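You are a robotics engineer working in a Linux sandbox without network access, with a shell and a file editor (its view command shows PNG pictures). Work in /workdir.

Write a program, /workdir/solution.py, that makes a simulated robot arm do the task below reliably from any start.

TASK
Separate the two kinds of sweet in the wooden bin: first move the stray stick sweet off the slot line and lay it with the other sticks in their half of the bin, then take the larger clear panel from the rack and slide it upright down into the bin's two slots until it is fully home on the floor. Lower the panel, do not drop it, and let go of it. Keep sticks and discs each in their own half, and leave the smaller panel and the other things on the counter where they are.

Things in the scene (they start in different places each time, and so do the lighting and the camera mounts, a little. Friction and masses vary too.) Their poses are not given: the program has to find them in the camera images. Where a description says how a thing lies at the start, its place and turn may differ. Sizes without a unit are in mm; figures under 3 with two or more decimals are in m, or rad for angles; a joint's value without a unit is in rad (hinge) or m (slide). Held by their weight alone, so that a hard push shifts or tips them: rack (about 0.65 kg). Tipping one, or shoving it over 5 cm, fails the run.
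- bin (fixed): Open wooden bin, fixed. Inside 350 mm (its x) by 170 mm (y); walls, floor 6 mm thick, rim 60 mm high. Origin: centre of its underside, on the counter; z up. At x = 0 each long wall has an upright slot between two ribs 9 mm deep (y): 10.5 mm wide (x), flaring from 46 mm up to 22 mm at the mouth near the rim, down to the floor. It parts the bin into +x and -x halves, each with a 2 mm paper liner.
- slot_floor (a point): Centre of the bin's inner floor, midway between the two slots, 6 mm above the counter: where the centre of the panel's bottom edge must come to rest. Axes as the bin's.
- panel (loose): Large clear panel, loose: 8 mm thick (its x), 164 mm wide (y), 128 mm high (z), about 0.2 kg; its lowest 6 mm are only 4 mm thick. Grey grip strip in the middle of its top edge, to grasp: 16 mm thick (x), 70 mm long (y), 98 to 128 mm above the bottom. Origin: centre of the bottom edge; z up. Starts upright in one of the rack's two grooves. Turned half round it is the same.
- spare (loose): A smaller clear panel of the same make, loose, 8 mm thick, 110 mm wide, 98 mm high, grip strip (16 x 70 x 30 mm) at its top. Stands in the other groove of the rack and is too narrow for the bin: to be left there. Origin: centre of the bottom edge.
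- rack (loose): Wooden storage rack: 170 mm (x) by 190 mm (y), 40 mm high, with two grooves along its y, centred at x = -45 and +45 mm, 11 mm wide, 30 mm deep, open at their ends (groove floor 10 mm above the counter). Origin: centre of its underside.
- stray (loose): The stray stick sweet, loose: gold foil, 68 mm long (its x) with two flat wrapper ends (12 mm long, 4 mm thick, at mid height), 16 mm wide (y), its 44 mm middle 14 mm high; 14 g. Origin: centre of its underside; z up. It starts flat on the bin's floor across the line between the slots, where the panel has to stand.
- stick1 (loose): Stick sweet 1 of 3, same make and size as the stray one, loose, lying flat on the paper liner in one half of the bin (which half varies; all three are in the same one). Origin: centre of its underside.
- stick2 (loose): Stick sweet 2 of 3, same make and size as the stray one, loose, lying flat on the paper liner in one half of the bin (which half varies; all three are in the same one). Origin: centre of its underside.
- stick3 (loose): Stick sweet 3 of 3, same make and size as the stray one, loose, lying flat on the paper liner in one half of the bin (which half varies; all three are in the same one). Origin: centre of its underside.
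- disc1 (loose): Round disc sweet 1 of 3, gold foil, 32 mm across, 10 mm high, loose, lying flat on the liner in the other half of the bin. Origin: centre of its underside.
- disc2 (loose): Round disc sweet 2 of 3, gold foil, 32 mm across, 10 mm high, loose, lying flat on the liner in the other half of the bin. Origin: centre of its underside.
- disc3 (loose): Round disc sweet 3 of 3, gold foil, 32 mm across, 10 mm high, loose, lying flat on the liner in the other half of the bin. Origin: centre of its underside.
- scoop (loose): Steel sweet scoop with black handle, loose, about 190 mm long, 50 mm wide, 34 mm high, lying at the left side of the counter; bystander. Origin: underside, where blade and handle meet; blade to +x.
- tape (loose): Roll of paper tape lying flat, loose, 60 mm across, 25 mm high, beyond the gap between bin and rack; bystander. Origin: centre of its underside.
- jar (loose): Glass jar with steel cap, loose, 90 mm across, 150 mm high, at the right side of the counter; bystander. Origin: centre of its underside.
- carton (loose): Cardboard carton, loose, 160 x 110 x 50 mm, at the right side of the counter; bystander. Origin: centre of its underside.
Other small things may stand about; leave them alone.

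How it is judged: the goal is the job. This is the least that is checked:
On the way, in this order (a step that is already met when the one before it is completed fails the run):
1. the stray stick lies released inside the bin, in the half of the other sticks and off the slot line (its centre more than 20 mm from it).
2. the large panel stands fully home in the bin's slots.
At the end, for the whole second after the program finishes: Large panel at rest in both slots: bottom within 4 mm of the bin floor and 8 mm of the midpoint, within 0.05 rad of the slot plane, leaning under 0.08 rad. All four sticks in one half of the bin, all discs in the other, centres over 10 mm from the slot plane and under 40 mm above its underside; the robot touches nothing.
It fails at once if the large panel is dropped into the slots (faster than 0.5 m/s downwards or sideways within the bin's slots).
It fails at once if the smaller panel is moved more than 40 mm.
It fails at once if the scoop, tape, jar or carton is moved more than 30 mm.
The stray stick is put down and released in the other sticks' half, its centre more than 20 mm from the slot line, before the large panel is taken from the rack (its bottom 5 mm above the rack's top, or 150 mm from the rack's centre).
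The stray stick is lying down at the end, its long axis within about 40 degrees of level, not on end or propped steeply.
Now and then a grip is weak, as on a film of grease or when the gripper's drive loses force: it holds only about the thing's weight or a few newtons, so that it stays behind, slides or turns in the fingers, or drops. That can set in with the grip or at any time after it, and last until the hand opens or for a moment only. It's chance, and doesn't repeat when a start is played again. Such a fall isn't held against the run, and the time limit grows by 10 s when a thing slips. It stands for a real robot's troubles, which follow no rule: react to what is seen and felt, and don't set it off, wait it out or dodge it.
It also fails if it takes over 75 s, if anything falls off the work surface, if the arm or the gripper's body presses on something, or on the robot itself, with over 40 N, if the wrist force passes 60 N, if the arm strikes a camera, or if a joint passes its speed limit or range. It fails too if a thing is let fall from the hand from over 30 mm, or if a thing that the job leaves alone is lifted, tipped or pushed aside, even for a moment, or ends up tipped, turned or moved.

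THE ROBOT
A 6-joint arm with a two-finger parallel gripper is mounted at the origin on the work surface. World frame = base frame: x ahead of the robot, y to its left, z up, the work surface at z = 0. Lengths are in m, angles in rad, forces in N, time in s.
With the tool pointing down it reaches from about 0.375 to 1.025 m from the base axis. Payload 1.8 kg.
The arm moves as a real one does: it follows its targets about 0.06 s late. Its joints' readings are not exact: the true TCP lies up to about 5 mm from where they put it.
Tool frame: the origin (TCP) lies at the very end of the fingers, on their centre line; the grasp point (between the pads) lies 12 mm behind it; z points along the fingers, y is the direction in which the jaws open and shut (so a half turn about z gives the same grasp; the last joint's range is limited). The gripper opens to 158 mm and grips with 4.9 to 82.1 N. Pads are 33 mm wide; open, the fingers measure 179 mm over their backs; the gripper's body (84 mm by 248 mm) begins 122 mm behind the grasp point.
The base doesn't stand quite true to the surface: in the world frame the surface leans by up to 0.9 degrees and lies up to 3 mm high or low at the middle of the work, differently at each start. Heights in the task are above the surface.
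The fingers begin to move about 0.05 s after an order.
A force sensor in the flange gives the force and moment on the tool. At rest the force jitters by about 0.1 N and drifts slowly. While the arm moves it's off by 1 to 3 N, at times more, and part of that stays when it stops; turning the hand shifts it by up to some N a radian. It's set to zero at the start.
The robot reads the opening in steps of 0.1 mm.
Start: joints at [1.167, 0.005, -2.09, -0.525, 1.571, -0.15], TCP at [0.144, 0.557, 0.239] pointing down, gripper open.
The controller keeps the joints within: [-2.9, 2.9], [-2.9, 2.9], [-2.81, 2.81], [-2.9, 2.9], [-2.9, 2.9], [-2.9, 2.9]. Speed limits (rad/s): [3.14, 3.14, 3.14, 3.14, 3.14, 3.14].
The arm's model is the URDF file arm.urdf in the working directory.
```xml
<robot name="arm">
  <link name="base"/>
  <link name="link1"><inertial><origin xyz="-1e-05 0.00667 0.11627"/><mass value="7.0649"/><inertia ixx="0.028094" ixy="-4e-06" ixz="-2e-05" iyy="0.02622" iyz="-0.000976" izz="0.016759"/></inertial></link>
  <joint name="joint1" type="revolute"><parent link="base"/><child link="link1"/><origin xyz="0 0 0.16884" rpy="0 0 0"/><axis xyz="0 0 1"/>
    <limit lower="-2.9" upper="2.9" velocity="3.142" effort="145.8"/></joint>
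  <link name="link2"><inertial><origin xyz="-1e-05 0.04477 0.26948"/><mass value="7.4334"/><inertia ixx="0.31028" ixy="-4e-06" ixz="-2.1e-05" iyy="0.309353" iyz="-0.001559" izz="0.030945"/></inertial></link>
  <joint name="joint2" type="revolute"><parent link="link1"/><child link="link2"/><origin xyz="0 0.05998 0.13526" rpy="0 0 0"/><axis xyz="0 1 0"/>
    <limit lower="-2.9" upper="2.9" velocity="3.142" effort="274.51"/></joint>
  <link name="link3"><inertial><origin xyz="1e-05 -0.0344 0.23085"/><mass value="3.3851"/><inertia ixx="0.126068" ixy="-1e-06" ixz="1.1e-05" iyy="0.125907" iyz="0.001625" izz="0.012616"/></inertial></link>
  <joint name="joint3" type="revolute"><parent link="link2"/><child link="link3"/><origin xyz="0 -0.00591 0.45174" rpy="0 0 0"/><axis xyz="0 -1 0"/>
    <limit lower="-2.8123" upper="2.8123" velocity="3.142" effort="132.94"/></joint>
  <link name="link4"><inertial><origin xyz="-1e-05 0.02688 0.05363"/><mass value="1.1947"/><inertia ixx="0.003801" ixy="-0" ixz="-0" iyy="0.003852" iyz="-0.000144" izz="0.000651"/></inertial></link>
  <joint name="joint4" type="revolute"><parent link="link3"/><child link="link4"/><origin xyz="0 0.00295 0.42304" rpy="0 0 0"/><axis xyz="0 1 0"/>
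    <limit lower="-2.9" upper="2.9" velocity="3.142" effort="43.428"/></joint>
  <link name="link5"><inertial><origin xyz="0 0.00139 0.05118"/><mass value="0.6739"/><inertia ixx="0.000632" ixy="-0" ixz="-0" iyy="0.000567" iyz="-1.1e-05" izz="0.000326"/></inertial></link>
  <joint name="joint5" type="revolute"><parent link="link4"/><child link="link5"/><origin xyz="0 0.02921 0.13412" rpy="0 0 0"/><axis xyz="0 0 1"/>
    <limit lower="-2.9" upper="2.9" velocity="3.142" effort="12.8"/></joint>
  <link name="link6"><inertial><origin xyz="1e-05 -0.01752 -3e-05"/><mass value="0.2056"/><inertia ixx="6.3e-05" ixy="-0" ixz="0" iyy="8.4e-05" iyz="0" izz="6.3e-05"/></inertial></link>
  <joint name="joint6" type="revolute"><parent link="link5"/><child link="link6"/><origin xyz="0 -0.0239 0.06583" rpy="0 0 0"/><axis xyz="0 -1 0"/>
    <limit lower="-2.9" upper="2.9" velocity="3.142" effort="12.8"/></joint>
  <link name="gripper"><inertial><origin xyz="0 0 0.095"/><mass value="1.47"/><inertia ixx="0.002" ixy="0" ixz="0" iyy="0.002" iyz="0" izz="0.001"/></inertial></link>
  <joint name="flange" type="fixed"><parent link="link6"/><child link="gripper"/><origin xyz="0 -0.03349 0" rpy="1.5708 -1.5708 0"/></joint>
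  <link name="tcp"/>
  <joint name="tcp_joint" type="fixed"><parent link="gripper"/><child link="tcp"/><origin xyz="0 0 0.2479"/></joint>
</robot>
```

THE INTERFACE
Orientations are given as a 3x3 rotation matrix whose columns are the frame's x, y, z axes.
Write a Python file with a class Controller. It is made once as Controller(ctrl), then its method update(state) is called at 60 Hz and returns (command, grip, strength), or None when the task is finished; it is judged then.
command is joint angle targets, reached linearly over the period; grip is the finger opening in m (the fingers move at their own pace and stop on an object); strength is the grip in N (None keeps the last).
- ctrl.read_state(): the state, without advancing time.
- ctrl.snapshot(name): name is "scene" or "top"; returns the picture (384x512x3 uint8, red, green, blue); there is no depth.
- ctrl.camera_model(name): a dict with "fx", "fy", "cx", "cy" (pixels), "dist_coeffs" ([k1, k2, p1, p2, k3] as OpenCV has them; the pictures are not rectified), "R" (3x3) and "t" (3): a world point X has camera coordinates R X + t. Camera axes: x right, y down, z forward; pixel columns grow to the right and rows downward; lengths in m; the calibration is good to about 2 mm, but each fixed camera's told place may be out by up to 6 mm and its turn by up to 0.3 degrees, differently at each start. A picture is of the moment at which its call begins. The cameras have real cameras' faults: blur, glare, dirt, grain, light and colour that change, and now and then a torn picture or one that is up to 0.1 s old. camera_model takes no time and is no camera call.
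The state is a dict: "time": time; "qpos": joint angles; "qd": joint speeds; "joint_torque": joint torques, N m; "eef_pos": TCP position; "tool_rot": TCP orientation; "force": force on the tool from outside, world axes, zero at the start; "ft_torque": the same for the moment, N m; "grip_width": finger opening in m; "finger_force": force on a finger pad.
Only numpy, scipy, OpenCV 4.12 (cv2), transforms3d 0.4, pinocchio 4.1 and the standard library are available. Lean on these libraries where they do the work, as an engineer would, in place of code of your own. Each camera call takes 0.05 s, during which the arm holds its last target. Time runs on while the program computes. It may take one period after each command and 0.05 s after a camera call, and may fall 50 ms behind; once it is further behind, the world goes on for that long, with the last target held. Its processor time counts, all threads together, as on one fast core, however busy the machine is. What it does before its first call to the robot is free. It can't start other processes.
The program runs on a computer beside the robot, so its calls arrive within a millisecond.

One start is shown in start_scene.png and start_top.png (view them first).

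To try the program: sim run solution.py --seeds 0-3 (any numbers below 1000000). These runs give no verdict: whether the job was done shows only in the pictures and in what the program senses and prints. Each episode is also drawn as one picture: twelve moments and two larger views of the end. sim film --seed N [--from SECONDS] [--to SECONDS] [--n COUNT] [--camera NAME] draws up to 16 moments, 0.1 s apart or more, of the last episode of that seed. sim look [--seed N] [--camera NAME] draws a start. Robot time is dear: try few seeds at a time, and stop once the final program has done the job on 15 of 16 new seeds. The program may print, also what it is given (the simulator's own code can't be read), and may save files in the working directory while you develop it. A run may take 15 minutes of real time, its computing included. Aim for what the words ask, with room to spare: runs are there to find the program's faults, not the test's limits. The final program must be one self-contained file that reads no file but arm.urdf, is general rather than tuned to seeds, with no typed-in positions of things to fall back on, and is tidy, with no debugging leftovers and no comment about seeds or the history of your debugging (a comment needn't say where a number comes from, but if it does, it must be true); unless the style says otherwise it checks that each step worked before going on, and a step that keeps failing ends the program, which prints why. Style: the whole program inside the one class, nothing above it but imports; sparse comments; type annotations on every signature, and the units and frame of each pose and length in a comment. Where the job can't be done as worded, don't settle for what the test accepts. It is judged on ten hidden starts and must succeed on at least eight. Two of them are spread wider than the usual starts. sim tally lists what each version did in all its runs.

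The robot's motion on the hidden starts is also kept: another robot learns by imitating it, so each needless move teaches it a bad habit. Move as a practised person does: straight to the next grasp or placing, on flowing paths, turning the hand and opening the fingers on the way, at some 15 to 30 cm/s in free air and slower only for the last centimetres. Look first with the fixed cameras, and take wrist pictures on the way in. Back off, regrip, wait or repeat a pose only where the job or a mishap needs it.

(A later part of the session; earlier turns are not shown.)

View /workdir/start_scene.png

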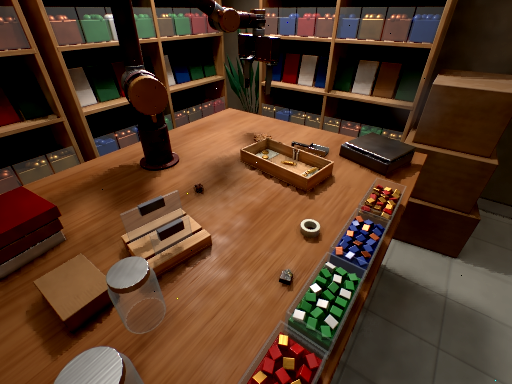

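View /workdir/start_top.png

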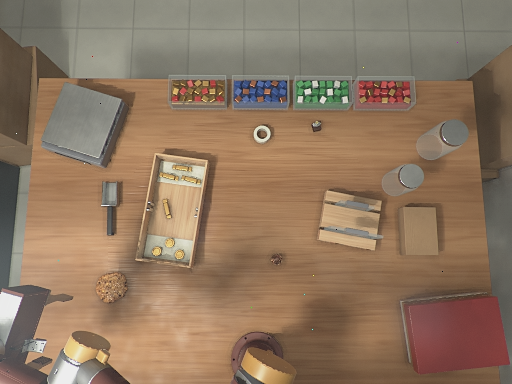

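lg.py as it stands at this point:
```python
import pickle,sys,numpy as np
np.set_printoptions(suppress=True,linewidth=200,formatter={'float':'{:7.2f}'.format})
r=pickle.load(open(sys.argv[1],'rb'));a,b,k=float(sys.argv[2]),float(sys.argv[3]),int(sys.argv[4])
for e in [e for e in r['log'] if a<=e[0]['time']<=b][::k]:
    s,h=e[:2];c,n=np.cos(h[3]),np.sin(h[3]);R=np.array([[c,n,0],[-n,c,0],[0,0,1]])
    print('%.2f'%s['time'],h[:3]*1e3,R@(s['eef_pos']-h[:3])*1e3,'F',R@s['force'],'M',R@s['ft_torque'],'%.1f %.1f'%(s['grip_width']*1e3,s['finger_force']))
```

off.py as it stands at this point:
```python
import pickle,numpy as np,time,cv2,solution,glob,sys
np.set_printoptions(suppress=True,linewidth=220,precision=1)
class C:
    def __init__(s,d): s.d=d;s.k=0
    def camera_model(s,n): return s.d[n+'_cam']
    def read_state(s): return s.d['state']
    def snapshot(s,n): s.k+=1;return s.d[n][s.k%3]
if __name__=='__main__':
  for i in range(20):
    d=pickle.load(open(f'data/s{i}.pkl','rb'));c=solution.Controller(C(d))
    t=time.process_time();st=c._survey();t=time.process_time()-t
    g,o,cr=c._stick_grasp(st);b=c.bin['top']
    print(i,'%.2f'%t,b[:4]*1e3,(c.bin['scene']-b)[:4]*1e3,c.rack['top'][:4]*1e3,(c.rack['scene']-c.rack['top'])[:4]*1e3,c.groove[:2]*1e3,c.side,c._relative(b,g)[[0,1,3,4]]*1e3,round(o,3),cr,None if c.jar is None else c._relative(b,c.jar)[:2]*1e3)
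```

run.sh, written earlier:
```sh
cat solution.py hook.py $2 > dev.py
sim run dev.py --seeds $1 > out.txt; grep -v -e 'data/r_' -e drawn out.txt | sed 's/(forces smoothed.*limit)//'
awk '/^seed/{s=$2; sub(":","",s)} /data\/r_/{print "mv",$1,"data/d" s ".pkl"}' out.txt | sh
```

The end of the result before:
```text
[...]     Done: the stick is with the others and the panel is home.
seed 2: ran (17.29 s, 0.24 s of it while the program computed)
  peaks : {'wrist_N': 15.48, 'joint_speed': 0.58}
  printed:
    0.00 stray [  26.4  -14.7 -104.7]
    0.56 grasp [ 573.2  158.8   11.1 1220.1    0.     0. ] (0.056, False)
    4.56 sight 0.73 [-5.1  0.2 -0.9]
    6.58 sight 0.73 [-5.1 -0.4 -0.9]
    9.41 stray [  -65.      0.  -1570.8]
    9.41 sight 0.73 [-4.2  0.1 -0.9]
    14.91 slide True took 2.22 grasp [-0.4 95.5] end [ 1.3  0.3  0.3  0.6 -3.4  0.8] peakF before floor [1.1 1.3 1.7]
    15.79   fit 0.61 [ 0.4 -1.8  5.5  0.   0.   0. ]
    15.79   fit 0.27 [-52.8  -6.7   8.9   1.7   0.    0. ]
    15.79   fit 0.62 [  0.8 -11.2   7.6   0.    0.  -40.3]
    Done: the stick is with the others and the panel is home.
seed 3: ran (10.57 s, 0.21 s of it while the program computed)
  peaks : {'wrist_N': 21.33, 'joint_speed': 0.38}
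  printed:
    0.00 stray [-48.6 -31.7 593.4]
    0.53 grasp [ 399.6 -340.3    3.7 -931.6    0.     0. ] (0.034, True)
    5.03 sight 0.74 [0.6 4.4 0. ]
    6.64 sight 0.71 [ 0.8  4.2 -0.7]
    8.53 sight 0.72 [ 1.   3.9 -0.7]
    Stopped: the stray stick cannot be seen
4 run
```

```bash
cd /workdir; python3 lg.py data/d0.pkl 11.6 13.1 3; echo; python3 lg.py data/d0.pkl 14.2 16.8 5; echo;  python3 lg.py data/d1.pkl 13.3 15.3 3; python3 - <<'E'
import pickle,cv2,numpy as np
r=pickle.load(open('data/d3.pkl','rb'));print([(p[0],round(p[2]['time'],2)) for p in r['pics']])
cv2.imwrite('z.png',np.hstack([cv2.resize(r['pics'][k][1][100:330,230:450,::-1],None,fx=3,fy=3,interpolation=cv2.INTER_CUBIC) for k in(0,4,5)]))
E
```

View /workdir/z.png

```text
11.61 [ 553.73  178.37  165.49] [   1.10   -0.48    3.41] F [  -0.15   -0.29   -1.84] M [  -0.00   -0.00    0.00] 15.8 44.6
11.66 [ 553.73  178.37  163.99] [   0.83   -0.30    3.09] F [   0.37   -0.35   -1.48] M [  -0.03   -0.01   -0.00] 15.8 44.6
11.71 [ 553.73  178.37  162.49] [   0.53   -0.18    2.75] F [   0.25   -0.17   -1.70] M [  -0.02   -0.02   -0.00] 15.8 44.6
11.76 [ 553.73  178.37  160.99] [   0.30   -0.04    2.52] F [   0.21   -0.27   -1.78] M [  -0.02   -0.01   -0.00] 15.8 44.6
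11.81 [ 553.73  178.37  159.49] [   0.19    0.02    2.38] F [   0.22   -0.14   -2.09] M [  -0.01   -0.01   -0.01] 15.8 44.6
11.86 [ 553.73  178.37  157.99] [   0.14    0.07    2.30] F [   0.11    0.01   -1.67] M [  -0.02   -0.02   -0.01] 15.8 44.6
11.91 [ 553.73  178.37  156.49] [   0.11    0.10    2.25] F [   0.54   -0.17   -1.60] M [  -0.03   -0.03   -0.00] 15.8 44.6
11.96 [ 553.73  178.37  154.99] [   0.08    0.11    2.20] F [   0.87    0.06   -2.20] M [  -0.01   -0.03   -0.01] 15.8 44.6
12.01 [ 553.73  178.37  153.49] [   0.07    0.11    2.17] F [   0.50   -0.62   -2.62] M [  -0.03   -0.02   -0.00] 15.8 44.6
12.06 [ 553.73  178.37  151.99] [   0.06    0.11    2.13] F [   0.38    0.26   -2.26] M [  -0.03   -0.02    0.00] 15.8 44.6
12.11 [ 553.73  178.37  150.49] [   0.03    0.13    2.12] F [   0.43   -0.18   -1.88] M [  -0.02   -0.02   -0.00] 15.8 44.6
12.16 [ 553.73  178.37  148.99] [   0.01    0.13    2.09] F [   0.09    0.30   -2.22] M [  -0.03   -0.02   -0.01] 15.8 44.6
12.21 [ 553.73  178.37  147.49] [   0.01    0.12    2.10] F [  -0.09   -0.36   -1.68] M [  -0.02   -0.02    0.00] 15.8 44.6
12.26 [ 553.73  178.37  146.49] [   0.14    0.29    1.77] F [  -1.05    1.07    1.64] M [  -0.16    0.31   -0.06] 15.8 44.6
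12.31 [ 553.65  178.39  146.52] [   0.91    0.59    1.30] F [  -1.93    0.47    4.57] M [  -0.47    0.61   -0.17] 15.8 44.6
12.36 [ 553.56  178.42  146.61] [   1.31    0.64    1.06] F [  -1.55    0.55    4.52] M [  -0.47    0.70   -0.19] 15.8 44.6
12.41 [ 553.48  178.44  146.68] [   1.32    0.60    1.08] F [  -2.13    0.22    3.92] M [  -0.45    0.52   -0.13] 15.8 44.6
12.46 [ 553.41  178.47  146.75] [   1.40    0.64    0.93] F [  -1.70    0.87    4.44] M [  -0.40    0.44   -0.11] 15.8 44.6
12.51 [ 553.37  178.49  146.85] [   1.44    0.57    0.87] F [  -1.08    0.92    4.45] M [  -0.36    0.39   -0.11] 15.8 44.6
12.56 [ 553.36  178.49  146.93] [   1.38    0.62    0.73] F [  -1.09    0.99    4.82] M [  -0.34    0.32   -0.08] 15.8 44.6
12.61 [ 553.36  178.51  147.03] [   1.38    0.58    0.64] F [  -0.79    0.82    4.98] M [  -0.32    0.28   -0.08] 15.8 44.6
12.66 [ 553.36  178.52  147.14] [   1.36    0.58    0.51] F [  -0.32    1.31    5.58] M [  -0.34    0.26   -0.07] 15.8 44.6
12.71 [ 553.37  178.54  147.25] [   1.32    0.57    0.38] F [  -0.56    1.09    5.07] M [  -0.35    0.23   -0.06] 15.8 44.6
12.76 [ 553.37  178.56  147.36] [   1.33    0.56    0.28] F [  -0.50    0.84    5.31] M [  -0.34    0.22   -0.07] 15.8 44.6
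12.81 [ 553.38  178.59  147.47] [   1.34    0.52    0.18] F [  -0.36    1.73    5.10] M [  -0.34    0.21   -0.06] 15.8 44.6
12.86 [ 553.39  178.62  147.57] [   1.32    0.49    0.06] F [  -0.60    0.89    4.79] M [  -0.34    0.20   -0.06] 15.8 44.6
12.91 [ 553.40  178.63  147.68] [   1.33    0.48   -0.04] F [  -0.51    0.74    4.99] M [  -0.35    0.20   -0.07] 15.8 44.6
12.96 [ 553.40  178.64  147.78] [   1.30    0.47   -0.14] F [  -0.05    1.10    5.45] M [  -0.32    0.13   -0.05] 15.8 44.6
13.01 [ 553.41  178.68  147.90] [   1.18    0.42   -0.29] F [   0.70    1.22    5.36] M [  -0.22   -0.08    0.01] 15.8 44.6
13.06 [ 553.43  178.73  148.02] [   1.06    0.36   -0.46] F [   0.79    1.57    5.23] M [  -0.12   -0.22    0.05] 15.8 44.6

14.21 [ 551.72  177.18  161.60] [  -0.46    0.72    2.46] F [   0.39   -0.24   -2.58] M [   0.09   -0.02   -0.00] 15.8 44.6
14.29 [ 551.72  177.18  159.10] [  -0.45    0.75    3.71] F [   0.15    0.57   -1.74] M [   0.16   -0.05    0.00] 15.8 44.6
14.38 [ 551.71  177.18  156.60] [  -0.47    0.42    3.32] F [  -0.21   -0.96   -2.67] M [   0.04    0.04   -0.00] 15.8 44.6
14.46 [ 551.71  177.18  154.10] [   0.50    1.02    3.62] F [   0.47   -0.37   -2.31] M [   0.13   -0.04    0.01] 15.8 44.6
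14.54 [ 551.71  177.18  151.60] [   0.76    1.14    3.53] F [   0.34   -0.29   -2.17] M [   0.13   -0.05   -0.00] 15.8 44.6
14.62 [ 551.71  177.18  149.10] [  -0.05    0.75    2.55] F [   0.14   -0.61   -2.98] M [   0.11   -0.00   -0.00] 15.8 44.6
14.71 [ 551.71  177.18  146.60] [  -0.26    0.60    2.20] F [  -0.43    0.04   -0.91] M [   0.08    0.13   -0.03] 15.8 44.6
14.79 [ 551.88  177.73  148.88] [   0.82    0.43   -0.62] F [  -1.46    1.22    3.59] M [  -0.27    0.49   -0.12] 15.8 44.6
14.88 [ 552.38  179.37  148.88] [   0.88   -1.38   -0.47] F [  -0.84    0.46    2.77] M [  -0.26    0.31   -0.09] 15.8 44.6
14.96 [ 552.72  180.49  148.88] [   0.68   -2.47   -0.50] F [   0.07   -0.34    1.48] M [  -0.36   -0.03   -0.00] 15.8 44.6
15.04 [ 552.83  180.84  148.80] [   0.35   -2.23   -0.41] F [   0.10   -0.74   -0.22] M [  -0.34   -0.11    0.02] 15.8 44.6
15.12 [ 553.29  182.37  148.80] [   0.17   -3.20   -0.38] F [  -0.05   -1.00   -0.29] M [  -0.31   -0.08    0.02] 15.8 44.6
15.21 [ 553.71  183.73  148.80] [   0.04   -2.84   -0.53] F [   0.18   -1.34   -0.98] M [  -0.24   -0.05    0.00] 15.8 44.6
15.29 [ 553.75  183.87  147.97] [  -0.85   -0.23   -0.06] F [  -0.25    0.87   -2.89] M [   0.24    0.01    0.00] 15.8 44.6
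15.38 [ 553.75  183.87  145.63] [  -0.75   -0.32    1.54] F [   0.76   -0.74   -2.00] M [   0.07   -0.08    0.01] 15.8 44.6
15.46 [ 553.75  183.87  143.13] [  -1.43   -0.51    1.35] F [  -0.09    0.04   -2.43] M [   0.10    0.04    0.00] 15.8 44.6
15.54 [ 553.75  183.87  140.63] [   0.24    0.28    2.45] F [   0.10   -0.57   -2.83] M [   0.10   -0.03    0.00] 15.8 44.6
15.62 [ 553.75  183.86  138.13] [   1.78    1.32    4.03] F [   0.67    0.42   -0.96] M [   0.12    0.18    0.05] 15.8 44.6
15.71 [ 553.74  183.85  137.08] [   1.37    0.99    2.23] F [   0.57    0.40   -0.82] M [   0.16    0.14    0.03] 15.8 44.6
15.79 [ 553.77  183.84  135.97] [  -0.66    0.68    0.38] F [  -0.03    1.34   -3.79] M [   0.51    0.01    0.02] 15.8 44.7
15.88 [ 553.77  183.84  133.63] [   0.22    0.72    2.50] F [   0.06    0.42   -1.56] M [   0.32    0.02   -0.02] 15.8 44.7
15.96 [ 553.77  183.84  131.13] [   0.56    0.81    2.95] F [   0.29    0.69   -2.03] M [   0.25   -0.06    0.01] 15.8 44.7
16.04 [ 553.77  183.84  128.63] [  -0.29    0.71    2.09] F [   0.47    0.41   -2.28] M [   0.46   -0.01    0.00] 15.8 44.7
16.12 [ 553.77  183.84  126.08] [  -0.29    0.74    2.12] F [   0.31    1.06   -2.39] M [   0.45    0.01   -0.01] 15.8 44.7
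16.21 [ 553.77  183.84  122.47] [  -0.02    0.76    3.32] F [  -0.06    0.64   -2.01] M [   0.47    0.01   -0.01] 15.8 44.7
16.29 [ 553.77  183.84  118.30] [   0.35    0.76    4.12] F [   0.37    0.84   -1.54] M [   0.53   -0.04   -0.00] 15.8 44.7
16.38 [ 553.77  183.84  114.13] [  -0.04    0.78    3.69] F [  -0.18    0.85   -2.20] M [   0.64   -0.02    0.00] 15.8 44.7
16.46 [ 553.77  183.84  109.97] [  -0.25    0.78    3.43] F [   0.32    1.51   -1.60] M [   0.76   -0.01   -0.00] 15.8 44.6
16.54 [ 553.80  183.92  107.30] [  -0.08    0.74    2.06] F [   0.13    2.10   -1.70] M [   0.83   -0.04   -0.01] 15.8 44.6
16.62 [ 553.84  184.05  105.63] [  -0.23    0.59    0.94] F [  -0.05    2.48   -1.02] M [   0.88   -0.01    0.06] 15.8 44.6
16.71 [ 553.76  184.09  105.32] [   0.77    0.46    0.86] F [  -1.58    0.79    3.66] M [   0.47    0.58    0.09] 15.8 44.6
16.79 [ 553.75  184.09  106.11] [   0.89    0.37    0.02] F [  -1.59   -0.12    2.33] M [   0.48    0.50    0.06] 15.8 44.6

13.31 [ 495.28 -242.07  159.28] [   0.24   -0.09    2.65] F [   2.43    1.33   -1.38] M [  -0.02   -0.00   -0.03] 15.9 44.1
13.36 [ 495.28 -242.07  157.78] [   0.09   -0.15    2.46] F [   2.15    1.01   -1.24] M [  -0.04   -0.00   -0.03] 15.9 44.1
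13.41 [ 495.28 -242.07  156.28] [   0.01   -0.20    2.35] F [   1.71    0.79   -1.67] M [  -0.03    0.00   -0.02] 15.9 44.1
13.46 [ 495.28 -242.07  154.78] [  -0.06   -0.22    2.26] F [   2.24    1.12   -1.18] M [  -0.03    0.00   -0.03] 15.9 44.1
13.51 [ 495.28 -242.07  153.28] [  -0.08   -0.26    2.22] F [   1.86    1.48   -0.81] M [  -0.02   -0.01   -0.02] 15.9 44.1
13.56 [ 495.28 -242.07  151.78] [  -0.07   -0.31    2.21] F [   1.64    1.24    0.74] M [   0.07    0.09   -0.02] 15.9 44.1
13.61 [ 495.32 -242.22  154.01] [   0.67   -0.68   -0.62] F [   1.82    1.26    3.51] M [   0.50    0.12    0.00] 15.9 44.5
13.66 [ 495.51 -242.92  154.01] [   0.79   -0.07   -0.75] F [   2.01    1.38    3.14] M [   0.48    0.09    0.02] 15.9 44.5
13.71 [ 495.80 -243.94  154.01] [   0.72    1.08   -0.62] F [   1.70    2.00    2.68] M [   0.43    0.03   -0.02] 15.9 44.5
13.76 [ 496.06 -244.89  154.01] [   0.60    1.84   -0.80] F [   2.38    1.93    2.84] M [   0.55   -0.13   -0.04] 15.9 44.5
13.81 [ 496.21 -245.41  154.01] [  -0.04    1.95   -0.90] F [   4.00    2.32   -2.01] M [   0.06   -0.36   -0.00] 15.9 44.4
13.86 [ 496.22 -245.45  153.51] [  -1.13    1.28   -0.89] F [   2.00    1.79   -2.37] M [  -0.00   -0.03   -0.03] 15.9 44.5
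13.91 [ 496.22 -245.45  152.34] [  -1.58    0.80   -0.03] F [   1.05    0.45   -1.97] M [  -0.19    0.18   -0.01] 15.9 44.5
13.96 [ 496.22 -245.45  150.84] [  -0.91    1.09    1.16] F [   2.13    1.89   -0.80] M [  -0.00   -0.09   -0.02] 15.9 44.5
14.01 [ 496.22 -245.45  149.34] [  -1.21    1.34    1.24] F [   2.67    1.01   -0.96] M [  -0.03   -0.10   -0.03] 15.9 44.5
14.06 [ 496.22 -245.45  147.84] [  -1.98    1.50    0.58] F [   1.22    1.19   -2.57] M [  -0.05    0.14   -0.02] 15.9 44.5
14.11 [ 496.22 -245.45  146.34] [  -1.08    1.12    1.04] F [   1.80    1.60   -2.25] M [   0.06   -0.01   -0.02] 15.9 44.5
14.16 [ 496.22 -245.45  144.84] [   0.21   -0.53    2.69] F [   2.40    1.62   -0.66] M [  -0.04   -0.07   -0.01] 15.9 44.5
14.21 [ 496.22 -245.45  143.34] [   0.99   -1.98    3.97] F [   1.97    0.65   -0.49] M [  -0.14   -0.01   -0.03] 15.9 44.5
14.26 [ 496.22 -245.45  141.84] [   1.33   -2.06    4.15] F [   2.00    0.42   -0.46] M [  -0.08   -0.06   -0.02] 15.9 44.5
14.31 [ 496.22 -245.45  140.34] [   0.88   -1.39    3.47] F [   2.14    1.32   -1.25] M [  -0.01   -0.03   -0.01] 15.9 44.5
14.36 [ 496.22 -245.45  138.84] [   0.19   -0.89    2.69] F [   0.95    1.17   -1.60] M [  -0.05    0.06   -0.02] 15.9 44.5
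14.41 [ 496.18 -245.41  138.34] [   0.35   -1.08    1.94] F [   0.60    3.44    3.26] M [   0.08    0.29   -0.04] 15.9 44.5
14.46 [ 496.10 -245.33  138.40] [   0.81   -2.22    1.88] F [  -0.18    3.93    6.66] M [   0.44    0.78   -0.15] 15.8 44.4
14.51 [ 496.00 -245.31  138.48] [   0.73   -2.63    1.77] F [   0.73    1.58    4.07] M [  -0.20    0.38   -0.12] 15.8 44.5
14.56 [ 495.98 -245.32  138.50] [   0.75   -2.69    1.81] F [   1.03    1.06    3.91] M [  -0.40    0.34   -0.13] 15.8 44.5
14.61 [ 495.97 -245.32  138.53] [   0.71   -2.68    1.75] F [   0.58    0.85    4.60] M [  -0.43    0.28   -0.12] 15.9 44.5
14.66 [ 495.97 -245.32  138.57] [   0.70   -2.64    1.68] F [   1.15    0.57    4.48] M [  -0.54    0.23   -0.14] 15.9 44.5
14.71 [ 495.97 -245.32  138.61] [   0.65   -2.62    1.62] F [   1.30    0.28    5.02] M [  -0.57    0.18   -0.12] 15.9 44.5
14.76 [ 495.97 -245.32  138.69] [   0.63   -2.58    1.52] F [   1.56    0.54    5.20] M [  -0.65    0.13   -0.13] 15.9 44.5
14.81 [ 495.97 -245.32  138.75] [   0.61   -2.57    1.44] F [   1.50   -0.08    5.11] M [  -0.64    0.12   -0.12] 15.9 44.5
14.86 [ 495.97 -245.33  138.83] [   0.62   -2.56    1.36] F [   1.59    0.07    5.27] M [  -0.65    0.12   -0.13] 15.9 44.5
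14.91 [ 495.97 -245.33  138.90] [   0.62   -2.56    1.30] F [   1.26    0.13    5.43] M [  -0.65    0.12   -0.12] 15.9 44.5
14.96 [ 495.97 -245.33  138.97] [   0.62   -2.55    1.22] F [   1.64    0.16    5.06] M [  -0.65    0.12   -0.12] 15.9 44.5
15.01 [ 495.97 -245.33  139.04] [   0.62   -2.55    1.15] F [   1.38   -0.05    5.29] M [  -0.64    0.12   -0.13] 15.9 44.5
15.06 [ 495.97 -245.33  139.11] [   0.62   -2.56    1.08] F [   1.83    0.08    5.06] M [  -0.65    0.12   -0.13] 15.9 44.5
15.11 [ 495.97 -245.33  139.18] [   0.62   -2.57    1.02] F [   1.52   -0.00    5.02] M [  -0.64    0.12   -0.13] 15.9 44.5
15.16 [ 495.97 -245.33  139.26] [   0.63   -2.56    0.94] F [   1.59    0.32    5.41] M [  -0.65    0.12   -0.12] 15.9 44.5
15.21 [ 495.97 -245.33  139.33] [   0.62   -2.56    0.86] F [   1.26    0.00    5.29] M [  -0.65    0.12   -0.13] 15.9 44.5
15.26 [ 495.97 -245.33  139.38] [   0.63   -2.57    0.83] F [   1.62    0.08    5.09] M [  -0.65    0.12   -0.12] 15.9 44.5
[('top', 0.0), ('scene', 0.0), ('top', 5.03), ('top', 6.64), ('top', 8.53), ('top', 8.62), ('top', 8.62), ('top', 8.62), ('top', 8.62), ('top', 8.62)]
```

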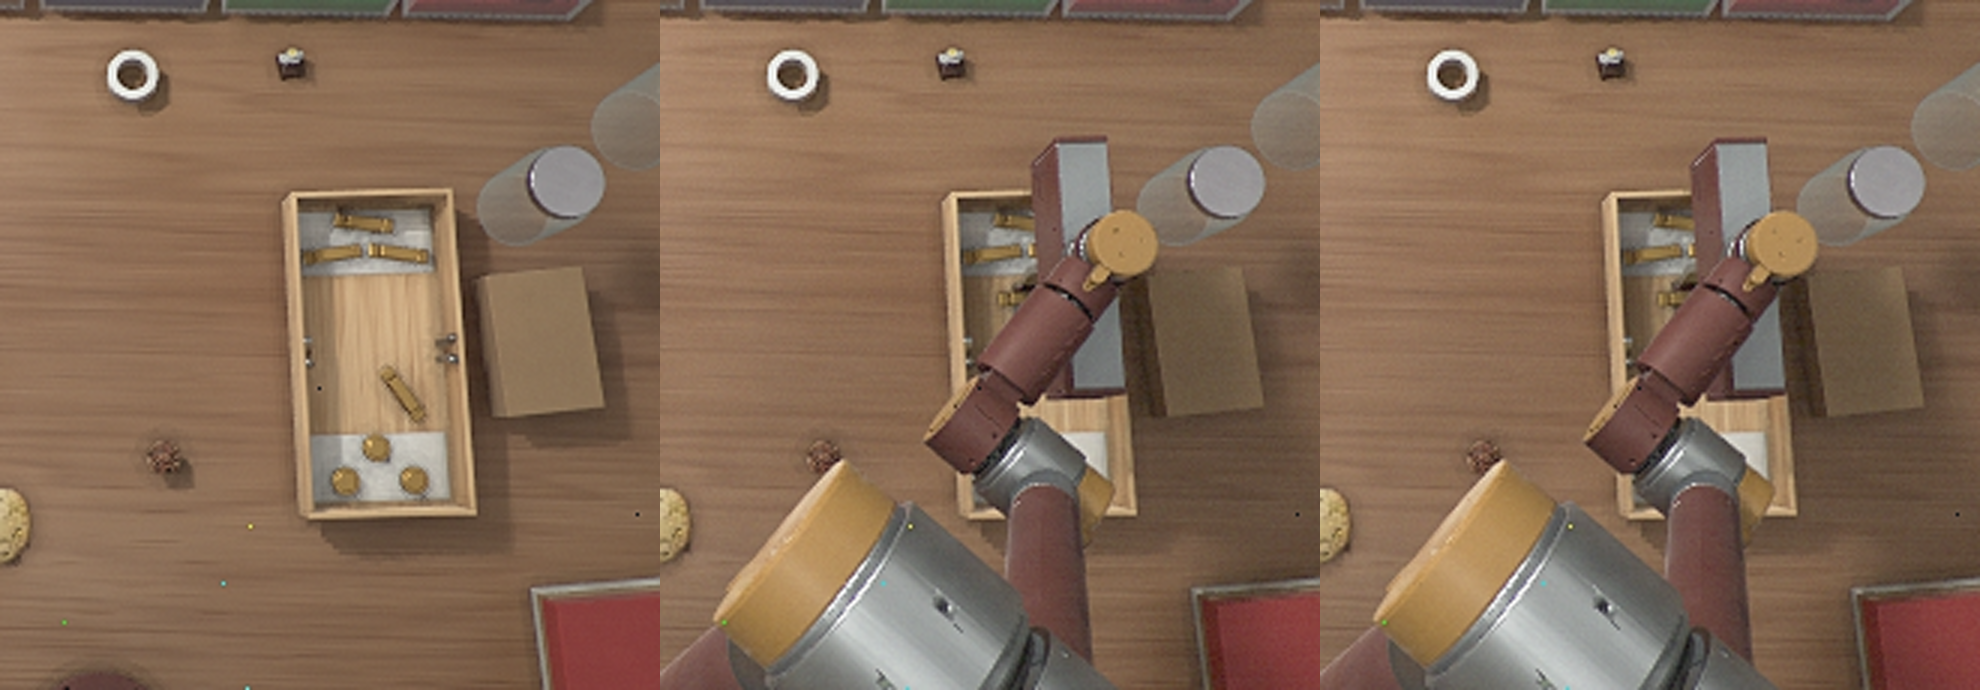

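```bash
cd /workdir; python3 lg.py data/d3.pkl 8.2 8.7 2; cat > x_probe.py <<'E'
    def _slide_down(s,home,grasp):
        ax=s._matrix(s._pose(0,0,0,home[3]))
        for dx,dy in ((0,0),(0,.006),(0,-.006),(.002,0),(.004,0),(.007,0),(-.002,0),(-.004,0),(-.007,0),(0,0)):
            g=home+np.r_[ax@[dx,dy,0],0,0,0]
            if s.hand[2]<home[2]+.06: yield from s._glide(s._up(home[2]+.066-s.hand[2]),0,.8)
            yield from s._glide(np.r_[(g-s.hand[:6])[:2],0,0,0,0],0,.3)
            for _ in range(25): yield
            w0=np.mean(s.wrenches,0)
            while s.state['force'][2]-w0[2]<3 and s.hand[2]>home[2]-.01:
                s.hand[2]-=.025/60;yield
            for k in (0,8):
                for _ in range(k): yield
                w=np.mean(list(s.wrenches)[-1-k//2:],0)-w0;F=w[:3]@ax;M=w[3:]@ax-np.cross([0,0,-.344],F)
                s.p(dx,dy,s._relative(home,s._read_hand())[:3]*1e3,'F',F,'M',M*100)
        return True
E
sh run.sh 2 x_probe.py
```

```text
8.21 [ 511.45 -299.27    6.40] [  -1.23    1.58    2.05] F [  -0.94   -0.57   -1.91] M [  -0.07    0.00    0.00] 15.9 15.0
8.24 [ 511.45 -299.27    5.60] [  -1.02    1.24    1.89] F [  -0.56   -0.34   -1.65] M [  -0.09    0.01    0.00] 15.9 15.0
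8.28 [ 511.45 -299.27    5.00] [  -0.89    0.92    1.52] F [  -1.03   -0.20   -1.36] M [  -0.13    0.03   -0.00] 15.9 15.0
8.31 [ 511.45 -299.27    4.66] [  -0.78    0.79    0.96] F [  -2.68    1.16    3.06] M [   0.21    0.42   -0.01] 15.9 15.0
8.34 [ 511.45 -299.27    4.51] [  -0.07    0.38    1.14] F [  -1.42    0.20    2.45] M [   0.04    0.22   -0.01] 15.9 15.0
8.38 [ 511.45 -299.27    4.47] [   0.66    0.01    1.14] F [  -0.84    0.48    3.74] M [   0.06    0.18   -0.01] 15.9 15.0
8.41 [ 511.45 -299.27    4.47] [   0.97   -0.21    1.13] F [  -0.63    0.42    4.63] M [   0.17    0.15    0.00] 15.9 15.0
8.44 [ 511.45 -299.27    4.47] [   1.02   -0.38    1.14] F [  -0.80    0.81    3.73] M [   0.09    0.11   -0.00] 15.9 15.0
8.47 [ 511.45 -299.27    4.47] [   1.03   -0.37    1.11] F [  -1.52    0.85    5.23] M [   0.16    0.27   -0.02] 15.9 15.0
8.51 [ 511.45 -299.27    4.47] [   1.02   -0.40    1.14] F [  -1.22    0.16    3.77] M [   0.07    0.20   -0.00] 15.9 15.0
8.59 [ 511.45 -299.27    4.49] [  -0.55   -0.17    0.56] F [  -4.31    0.94    1.93] M [   0.03    0.66   -0.03] 21.4 1.0
8.62 [ 511.45 -299.27    6.88] [  -0.34   -0.31   -2.00] F [ -21.91   14.51   39.56] M [   4.60    5.86    0.29] 22.7 23.0
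seed 2: ran (43.27 s, 0.33 s of it while the program computed)
  peaks : {'wrist_N': 15.47, 'joint_speed': 0.58}
  printed:
    0.00 stray [  26.4  -14.7 -104.7]
    0.60 grasp [ 573.2  158.8   11.1 1220.1    0.     0. ] (0.056, False)
    4.60 sight 0.73 [-5.4  0.1 -0.9]
    6.62 sight 0.73 [-5.2 -0.1 -0.9]
    9.45 stray [  -65.      1.  -1535.9]
    9.45 sight 0.74 [-4.1  0.  -0.9]
    14.72 0 0 [ 0.2  0.3 34. ] F [-0.8 -0.8  3.9] M [18.   6.9  3.6]
    14.85 0 0 [ 1.2  1.  33.9] F [-2.1 -1.   7.2] M [ 9.2 -1.4 10.1]
    17.13 0 0.006 [ 0.2  6.1 48.3] F [-1.5 -1.5  3.6] M [ 36.  -16.7   6. ]
    17.27 0 0.006 [ 1.2  6.8 48.2] F [-1.  -0.9  5. ] M [31.7 -4.7  6.7]
    19.37 0 -0.006 [ 0.3 -5.9 53.3] F [-1.2 -0.   4.1] M [-18.    1.4  -8.8]
    19.50 0 -0.006 [ 1.4 -5.7 52.8] F [-0.9  0.2  6. ] M [-40.1   7.3  -8. ]
    22.33 0.002 0 [ 1.6  0.2 34.2] F [-2.  -1.2  3.9] M [27.7 -7.3 11. ]
    22.47 0.002 0 [ 2.4  0.5 33.9] F [-4.  -2.4  8.6] M [35.7  7.8 10.5]
    25.10 0.004 0 [ 4.   0.2 39.4] F [-1.1  0.4  3.3] M [-22.3  10.4  10.3]
    25.23 0.004 0 [ 3.  -0.2 37. ] F [-0.7  0.6 -0.7] M [-10.8  11.    6.6]
    27.70 0.007 0 [ 6.1  0.2 43.1] F [-3.2 -0.4  3.5] M [-10.4  14.4   3. ]
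    27.83 0.007 0 [ 5.3  0.2 40.8] F [-3.2  0.2  1.7] M [-18.4  17.1   2.2]
    30.73 -0.002 0 [-1.4  0.4 33.4] F [-0.7  0.9  4.4] M [-49.7   1.8  -6.3]
    30.87 -0.002 0 [-1.5 -0.5 31.2] F [ 1.6  0.3 -0.7] M [ -2.5 -14.   15.7]
    33.52 -0.004 0 [-3.5  0.2 39.4] F [-0.6  0.3  3.9] M [-18.3  -4.4  -2.5]
    33.65 -0.004 0 [-3.3 -0.4 37.7] F [1.3 0.2 0.6] M [  2.2 -13.7   6. ]
    36.35 -0.007 0 [-4.8  0.1 39.4] F [2.4 0.7 5.6] M [-22.1 -30.5   3.7]
    36.48 -0.007 0 [-4.8  0.2 38. ] F [3.3 0.6 4.8] M [-17.1 -19.6   3.8]
    40.68 0 0 [ 0.2 -0.1  0.3] F [-1.6 -1.1  3.6] M [ 19.4 -19.5   2.1]
    40.82 0 0 [1.3 0.5 0.1] F [-1.8 -1.7  7.2] M [39.7  0.7 13.3]
    41.72   fit 0.62 [ 0.4 -2.2  5.6  0.   0.   0. ]
    41.72   fit 0.26 [-53.   -6.9   9.7   2.    0.    0. ]
    41.72   fit 0.56 [ 6.5 -9.4  9.9  0.   0.  -0. ]
    Done: the stick is with the others and the panel is home.
1 run
```

```bash
cd /workdir; cat > vw.py <<'E'
from off import *
def load(n):
    r=pickle.load(open(f'data/d{n}.pkl','rb'));d={k+'_cam':v for k,v in r['cams'].items()};d['state']=r['log'][0][0]
    c=solution.Controller(C(d));c.__dict__.update(r['vars']);return r,c
def crop(c,cam,im,ce,k,size=600):
    ce=c._project(cam,ce);M=np.array([[k,0,size/2-k*ce[0]],[0,k,size/2-k*ce[1]]]);return cv2.warpAffine(im[...,::-1].copy(),M,(size,size),flags=cv2.INTER_CUBIC),M
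if __name__=='__main__':
  T=[]
  for n in sys.argv[1:]:
    r,c=load(n)
    for cam,im,st,off in r['pics'][2:]:
        if cam=='scene' or T and last=='scene' and 0:
            T.append(crop(c,cam,im,c.bin[cam][:3]+[0,0,.08],8)[0])
        last=cam
  while len(T)%3:T.append(T[0]*0)
  cv2.imwrite('z.png',np.vstack([np.hstack(T[k:k+3]) for k in range(0,len(T),3)]))
E
python3 vw.py 0 1 2; python3 lg.py data/d0.pkl 8.4 11.7 6
```

View /workdir/z.png

```text
8.41 [ 651.06 -159.81  107.47] [   0.81   -1.67    3.99] F [  -3.06   -0.28   -0.23] M [  -0.08    0.13    0.00] 46.0 0.0
8.51 [ 650.98 -159.82  107.27] [   0.07   -0.44    0.58] F [  -2.39    1.22   -1.08] M [   0.02    0.11    0.00] 46.0 0.0
8.66 [ 648.27 -160.34  107.27] [   3.47   -1.20    1.35] F [  -2.03   -0.57    0.25] M [  -0.09    0.02    0.00] 44.3 0.0
8.76 [ 647.11 -160.55  107.27] [   0.59    1.33   -2.49] F [  -1.76    0.62   -0.51] M [  -0.03    0.11   -0.00] 30.3 0.0
8.86 [ 647.11 -160.55  107.27] [   0.43    3.24   -3.41] F [   2.58    1.67   -0.61] M [   0.19   -1.23    0.17] 15.9 45.1
8.96 [ 647.11 -160.55  107.31] [  -0.73    2.09   -3.01] F [  -2.37   -0.03   -2.96] M [   0.09   -0.15    0.09] 15.8 44.7
9.06 [ 647.11 -160.55  108.89] [  -0.59    1.80   -3.61] F [  -3.24    0.60   -2.58] M [   0.01    0.11    0.01] 15.8 44.6
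9.16 [ 647.11 -160.55  114.07] [  -0.61    0.80   -6.00] F [  -2.45    0.12   -3.02] M [  -0.09    0.09   -0.00] 15.8 44.6
9.26 [ 647.11 -160.55  121.99] [  -1.21    1.79   -8.19] F [  -1.73    0.56   -3.43] M [   0.05   -0.35    0.11] 15.9 44.7
9.36 [ 647.11 -160.55  133.23] [  -1.21    1.47  -10.11] F [  -1.59    0.96   -3.68] M [   0.00   -0.19    0.07] 15.8 44.7
9.46 [ 647.11 -160.55  149.17] [  -1.22    0.84  -13.12] F [  -2.74   -0.19   -3.01] M [  -0.05    0.11    0.01] 15.8 44.6
9.56 [ 647.04 -160.31  171.40] [  -1.54    0.95  -18.30] F [  -2.25    0.46   -3.91] M [  -0.02    0.10   -0.00] 15.8 44.6
9.66 [ 645.15 -153.43  195.58] [  -1.32   -6.00  -18.90] F [  -1.87   -1.03   -3.14] M [  -0.06    0.06    0.03] 15.8 44.6
9.76 [ 639.57 -133.21  211.28] [   0.37  -23.86   -8.04] F [  -2.54   -5.36    0.12] M [  -0.72    0.16    0.00] 15.8 44.6
9.86 [ 632.70 -108.24  220.16] [   4.87  -26.26    0.02] F [  -1.85    0.29   -0.87] M [   0.06   -0.10    0.01] 15.8 44.6
9.96 [ 625.58  -82.40  226.06] [   5.62  -26.98    2.03] F [  -2.69   -1.05   -2.31] M [  -0.14    0.09    0.01] 15.8 44.6
10.06 [ 618.37  -56.24  230.19] [   5.94  -25.75    1.90] F [  -1.14    1.43   -2.34] M [   0.03    0.09    0.01] 15.8 44.6
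10.16 [ 611.12  -29.92  233.02] [   7.33  -25.78    3.08] F [  -2.00    0.40   -2.91] M [  -0.08    0.07    0.01] 15.8 44.6
10.26 [ 603.84   -3.52  234.76] [   8.56  -25.17    3.91] F [  -2.69   -0.06   -2.78] M [  -0.03    0.08    0.00] 15.8 44.6
10.36 [ 596.56   22.93  235.51] [   9.70  -24.73    4.61] F [  -1.00   -1.37   -2.24] M [  -0.05    0.06    0.01] 15.8 44.6
10.46 [ 589.27   49.38  235.26] [  10.89  -24.11    5.47] F [  -0.61   -0.19   -2.63] M [  -0.03    0.03   -0.00] 15.8 44.6
10.56 [ 581.99   75.80  233.90] [  11.44  -23.49    6.02] F [  -0.24   -0.33   -1.71] M [  -0.03    0.02    0.00] 15.8 44.6
10.66 [ 574.73  102.13  231.19] [  11.09  -23.01    6.16] F [   0.94   -1.27   -1.38] M [  -0.04   -0.01    0.01] 15.8 44.6
10.76 [ 567.55  128.19  226.59] [  11.34  -22.37    7.01] F [  -0.98   -1.47   -1.27] M [  -0.02    0.03    0.01] 15.8 44.6
10.86 [ 560.69  153.11  218.85] [  12.12  -20.96   11.42] F [  -0.71   -1.38   -2.49] M [  -0.07    0.08   -0.01] 15.8 44.6
10.96 [ 555.62  171.50  207.08] [  11.16  -14.08   17.81] F [   0.64    1.61   -0.90] M [   0.18    0.04   -0.00] 15.8 44.6
11.06 [ 553.85  177.91  193.91] [   5.50   -5.57   17.82] F [  -0.65    2.29   -1.62] M [   0.27    0.19   -0.00] 15.8 44.6
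11.16 [ 553.73  178.37  183.82] [   3.00   -3.60   13.50] F [  -1.06    0.61   -3.43] M [   0.03    0.04   -0.01] 15.8 44.6
11.26 [ 553.73  178.37  177.32] [   3.45   -3.53   10.00] F [   0.13   -0.94   -2.15] M [  -0.03   -0.03    0.01] 15.8 44.6
11.36 [ 553.73  178.37  173.13] [   3.00   -2.75    6.68] F [  -0.07   -0.34   -2.43] M [  -0.04   -0.01    0.00] 15.8 44.6
11.46 [ 553.73  178.37  169.99] [   1.92   -1.92    4.36] F [   0.85   -0.21   -2.57] M [  -0.03    0.01   -0.00] 15.8 44.6
11.56 [ 553.73  178.37  166.99] [   1.38   -0.85    3.67] F [   0.12   -0.24   -1.67] M [  -0.00   -0.02   -0.01] 15.8 44.6
11.66 [ 553.73  178.37  163.99] [   0.83   -0.30    3.09] F [   0.37   -0.35   -1.48] M [  -0.03   -0.01   -0.00] 15.8 44.6
```

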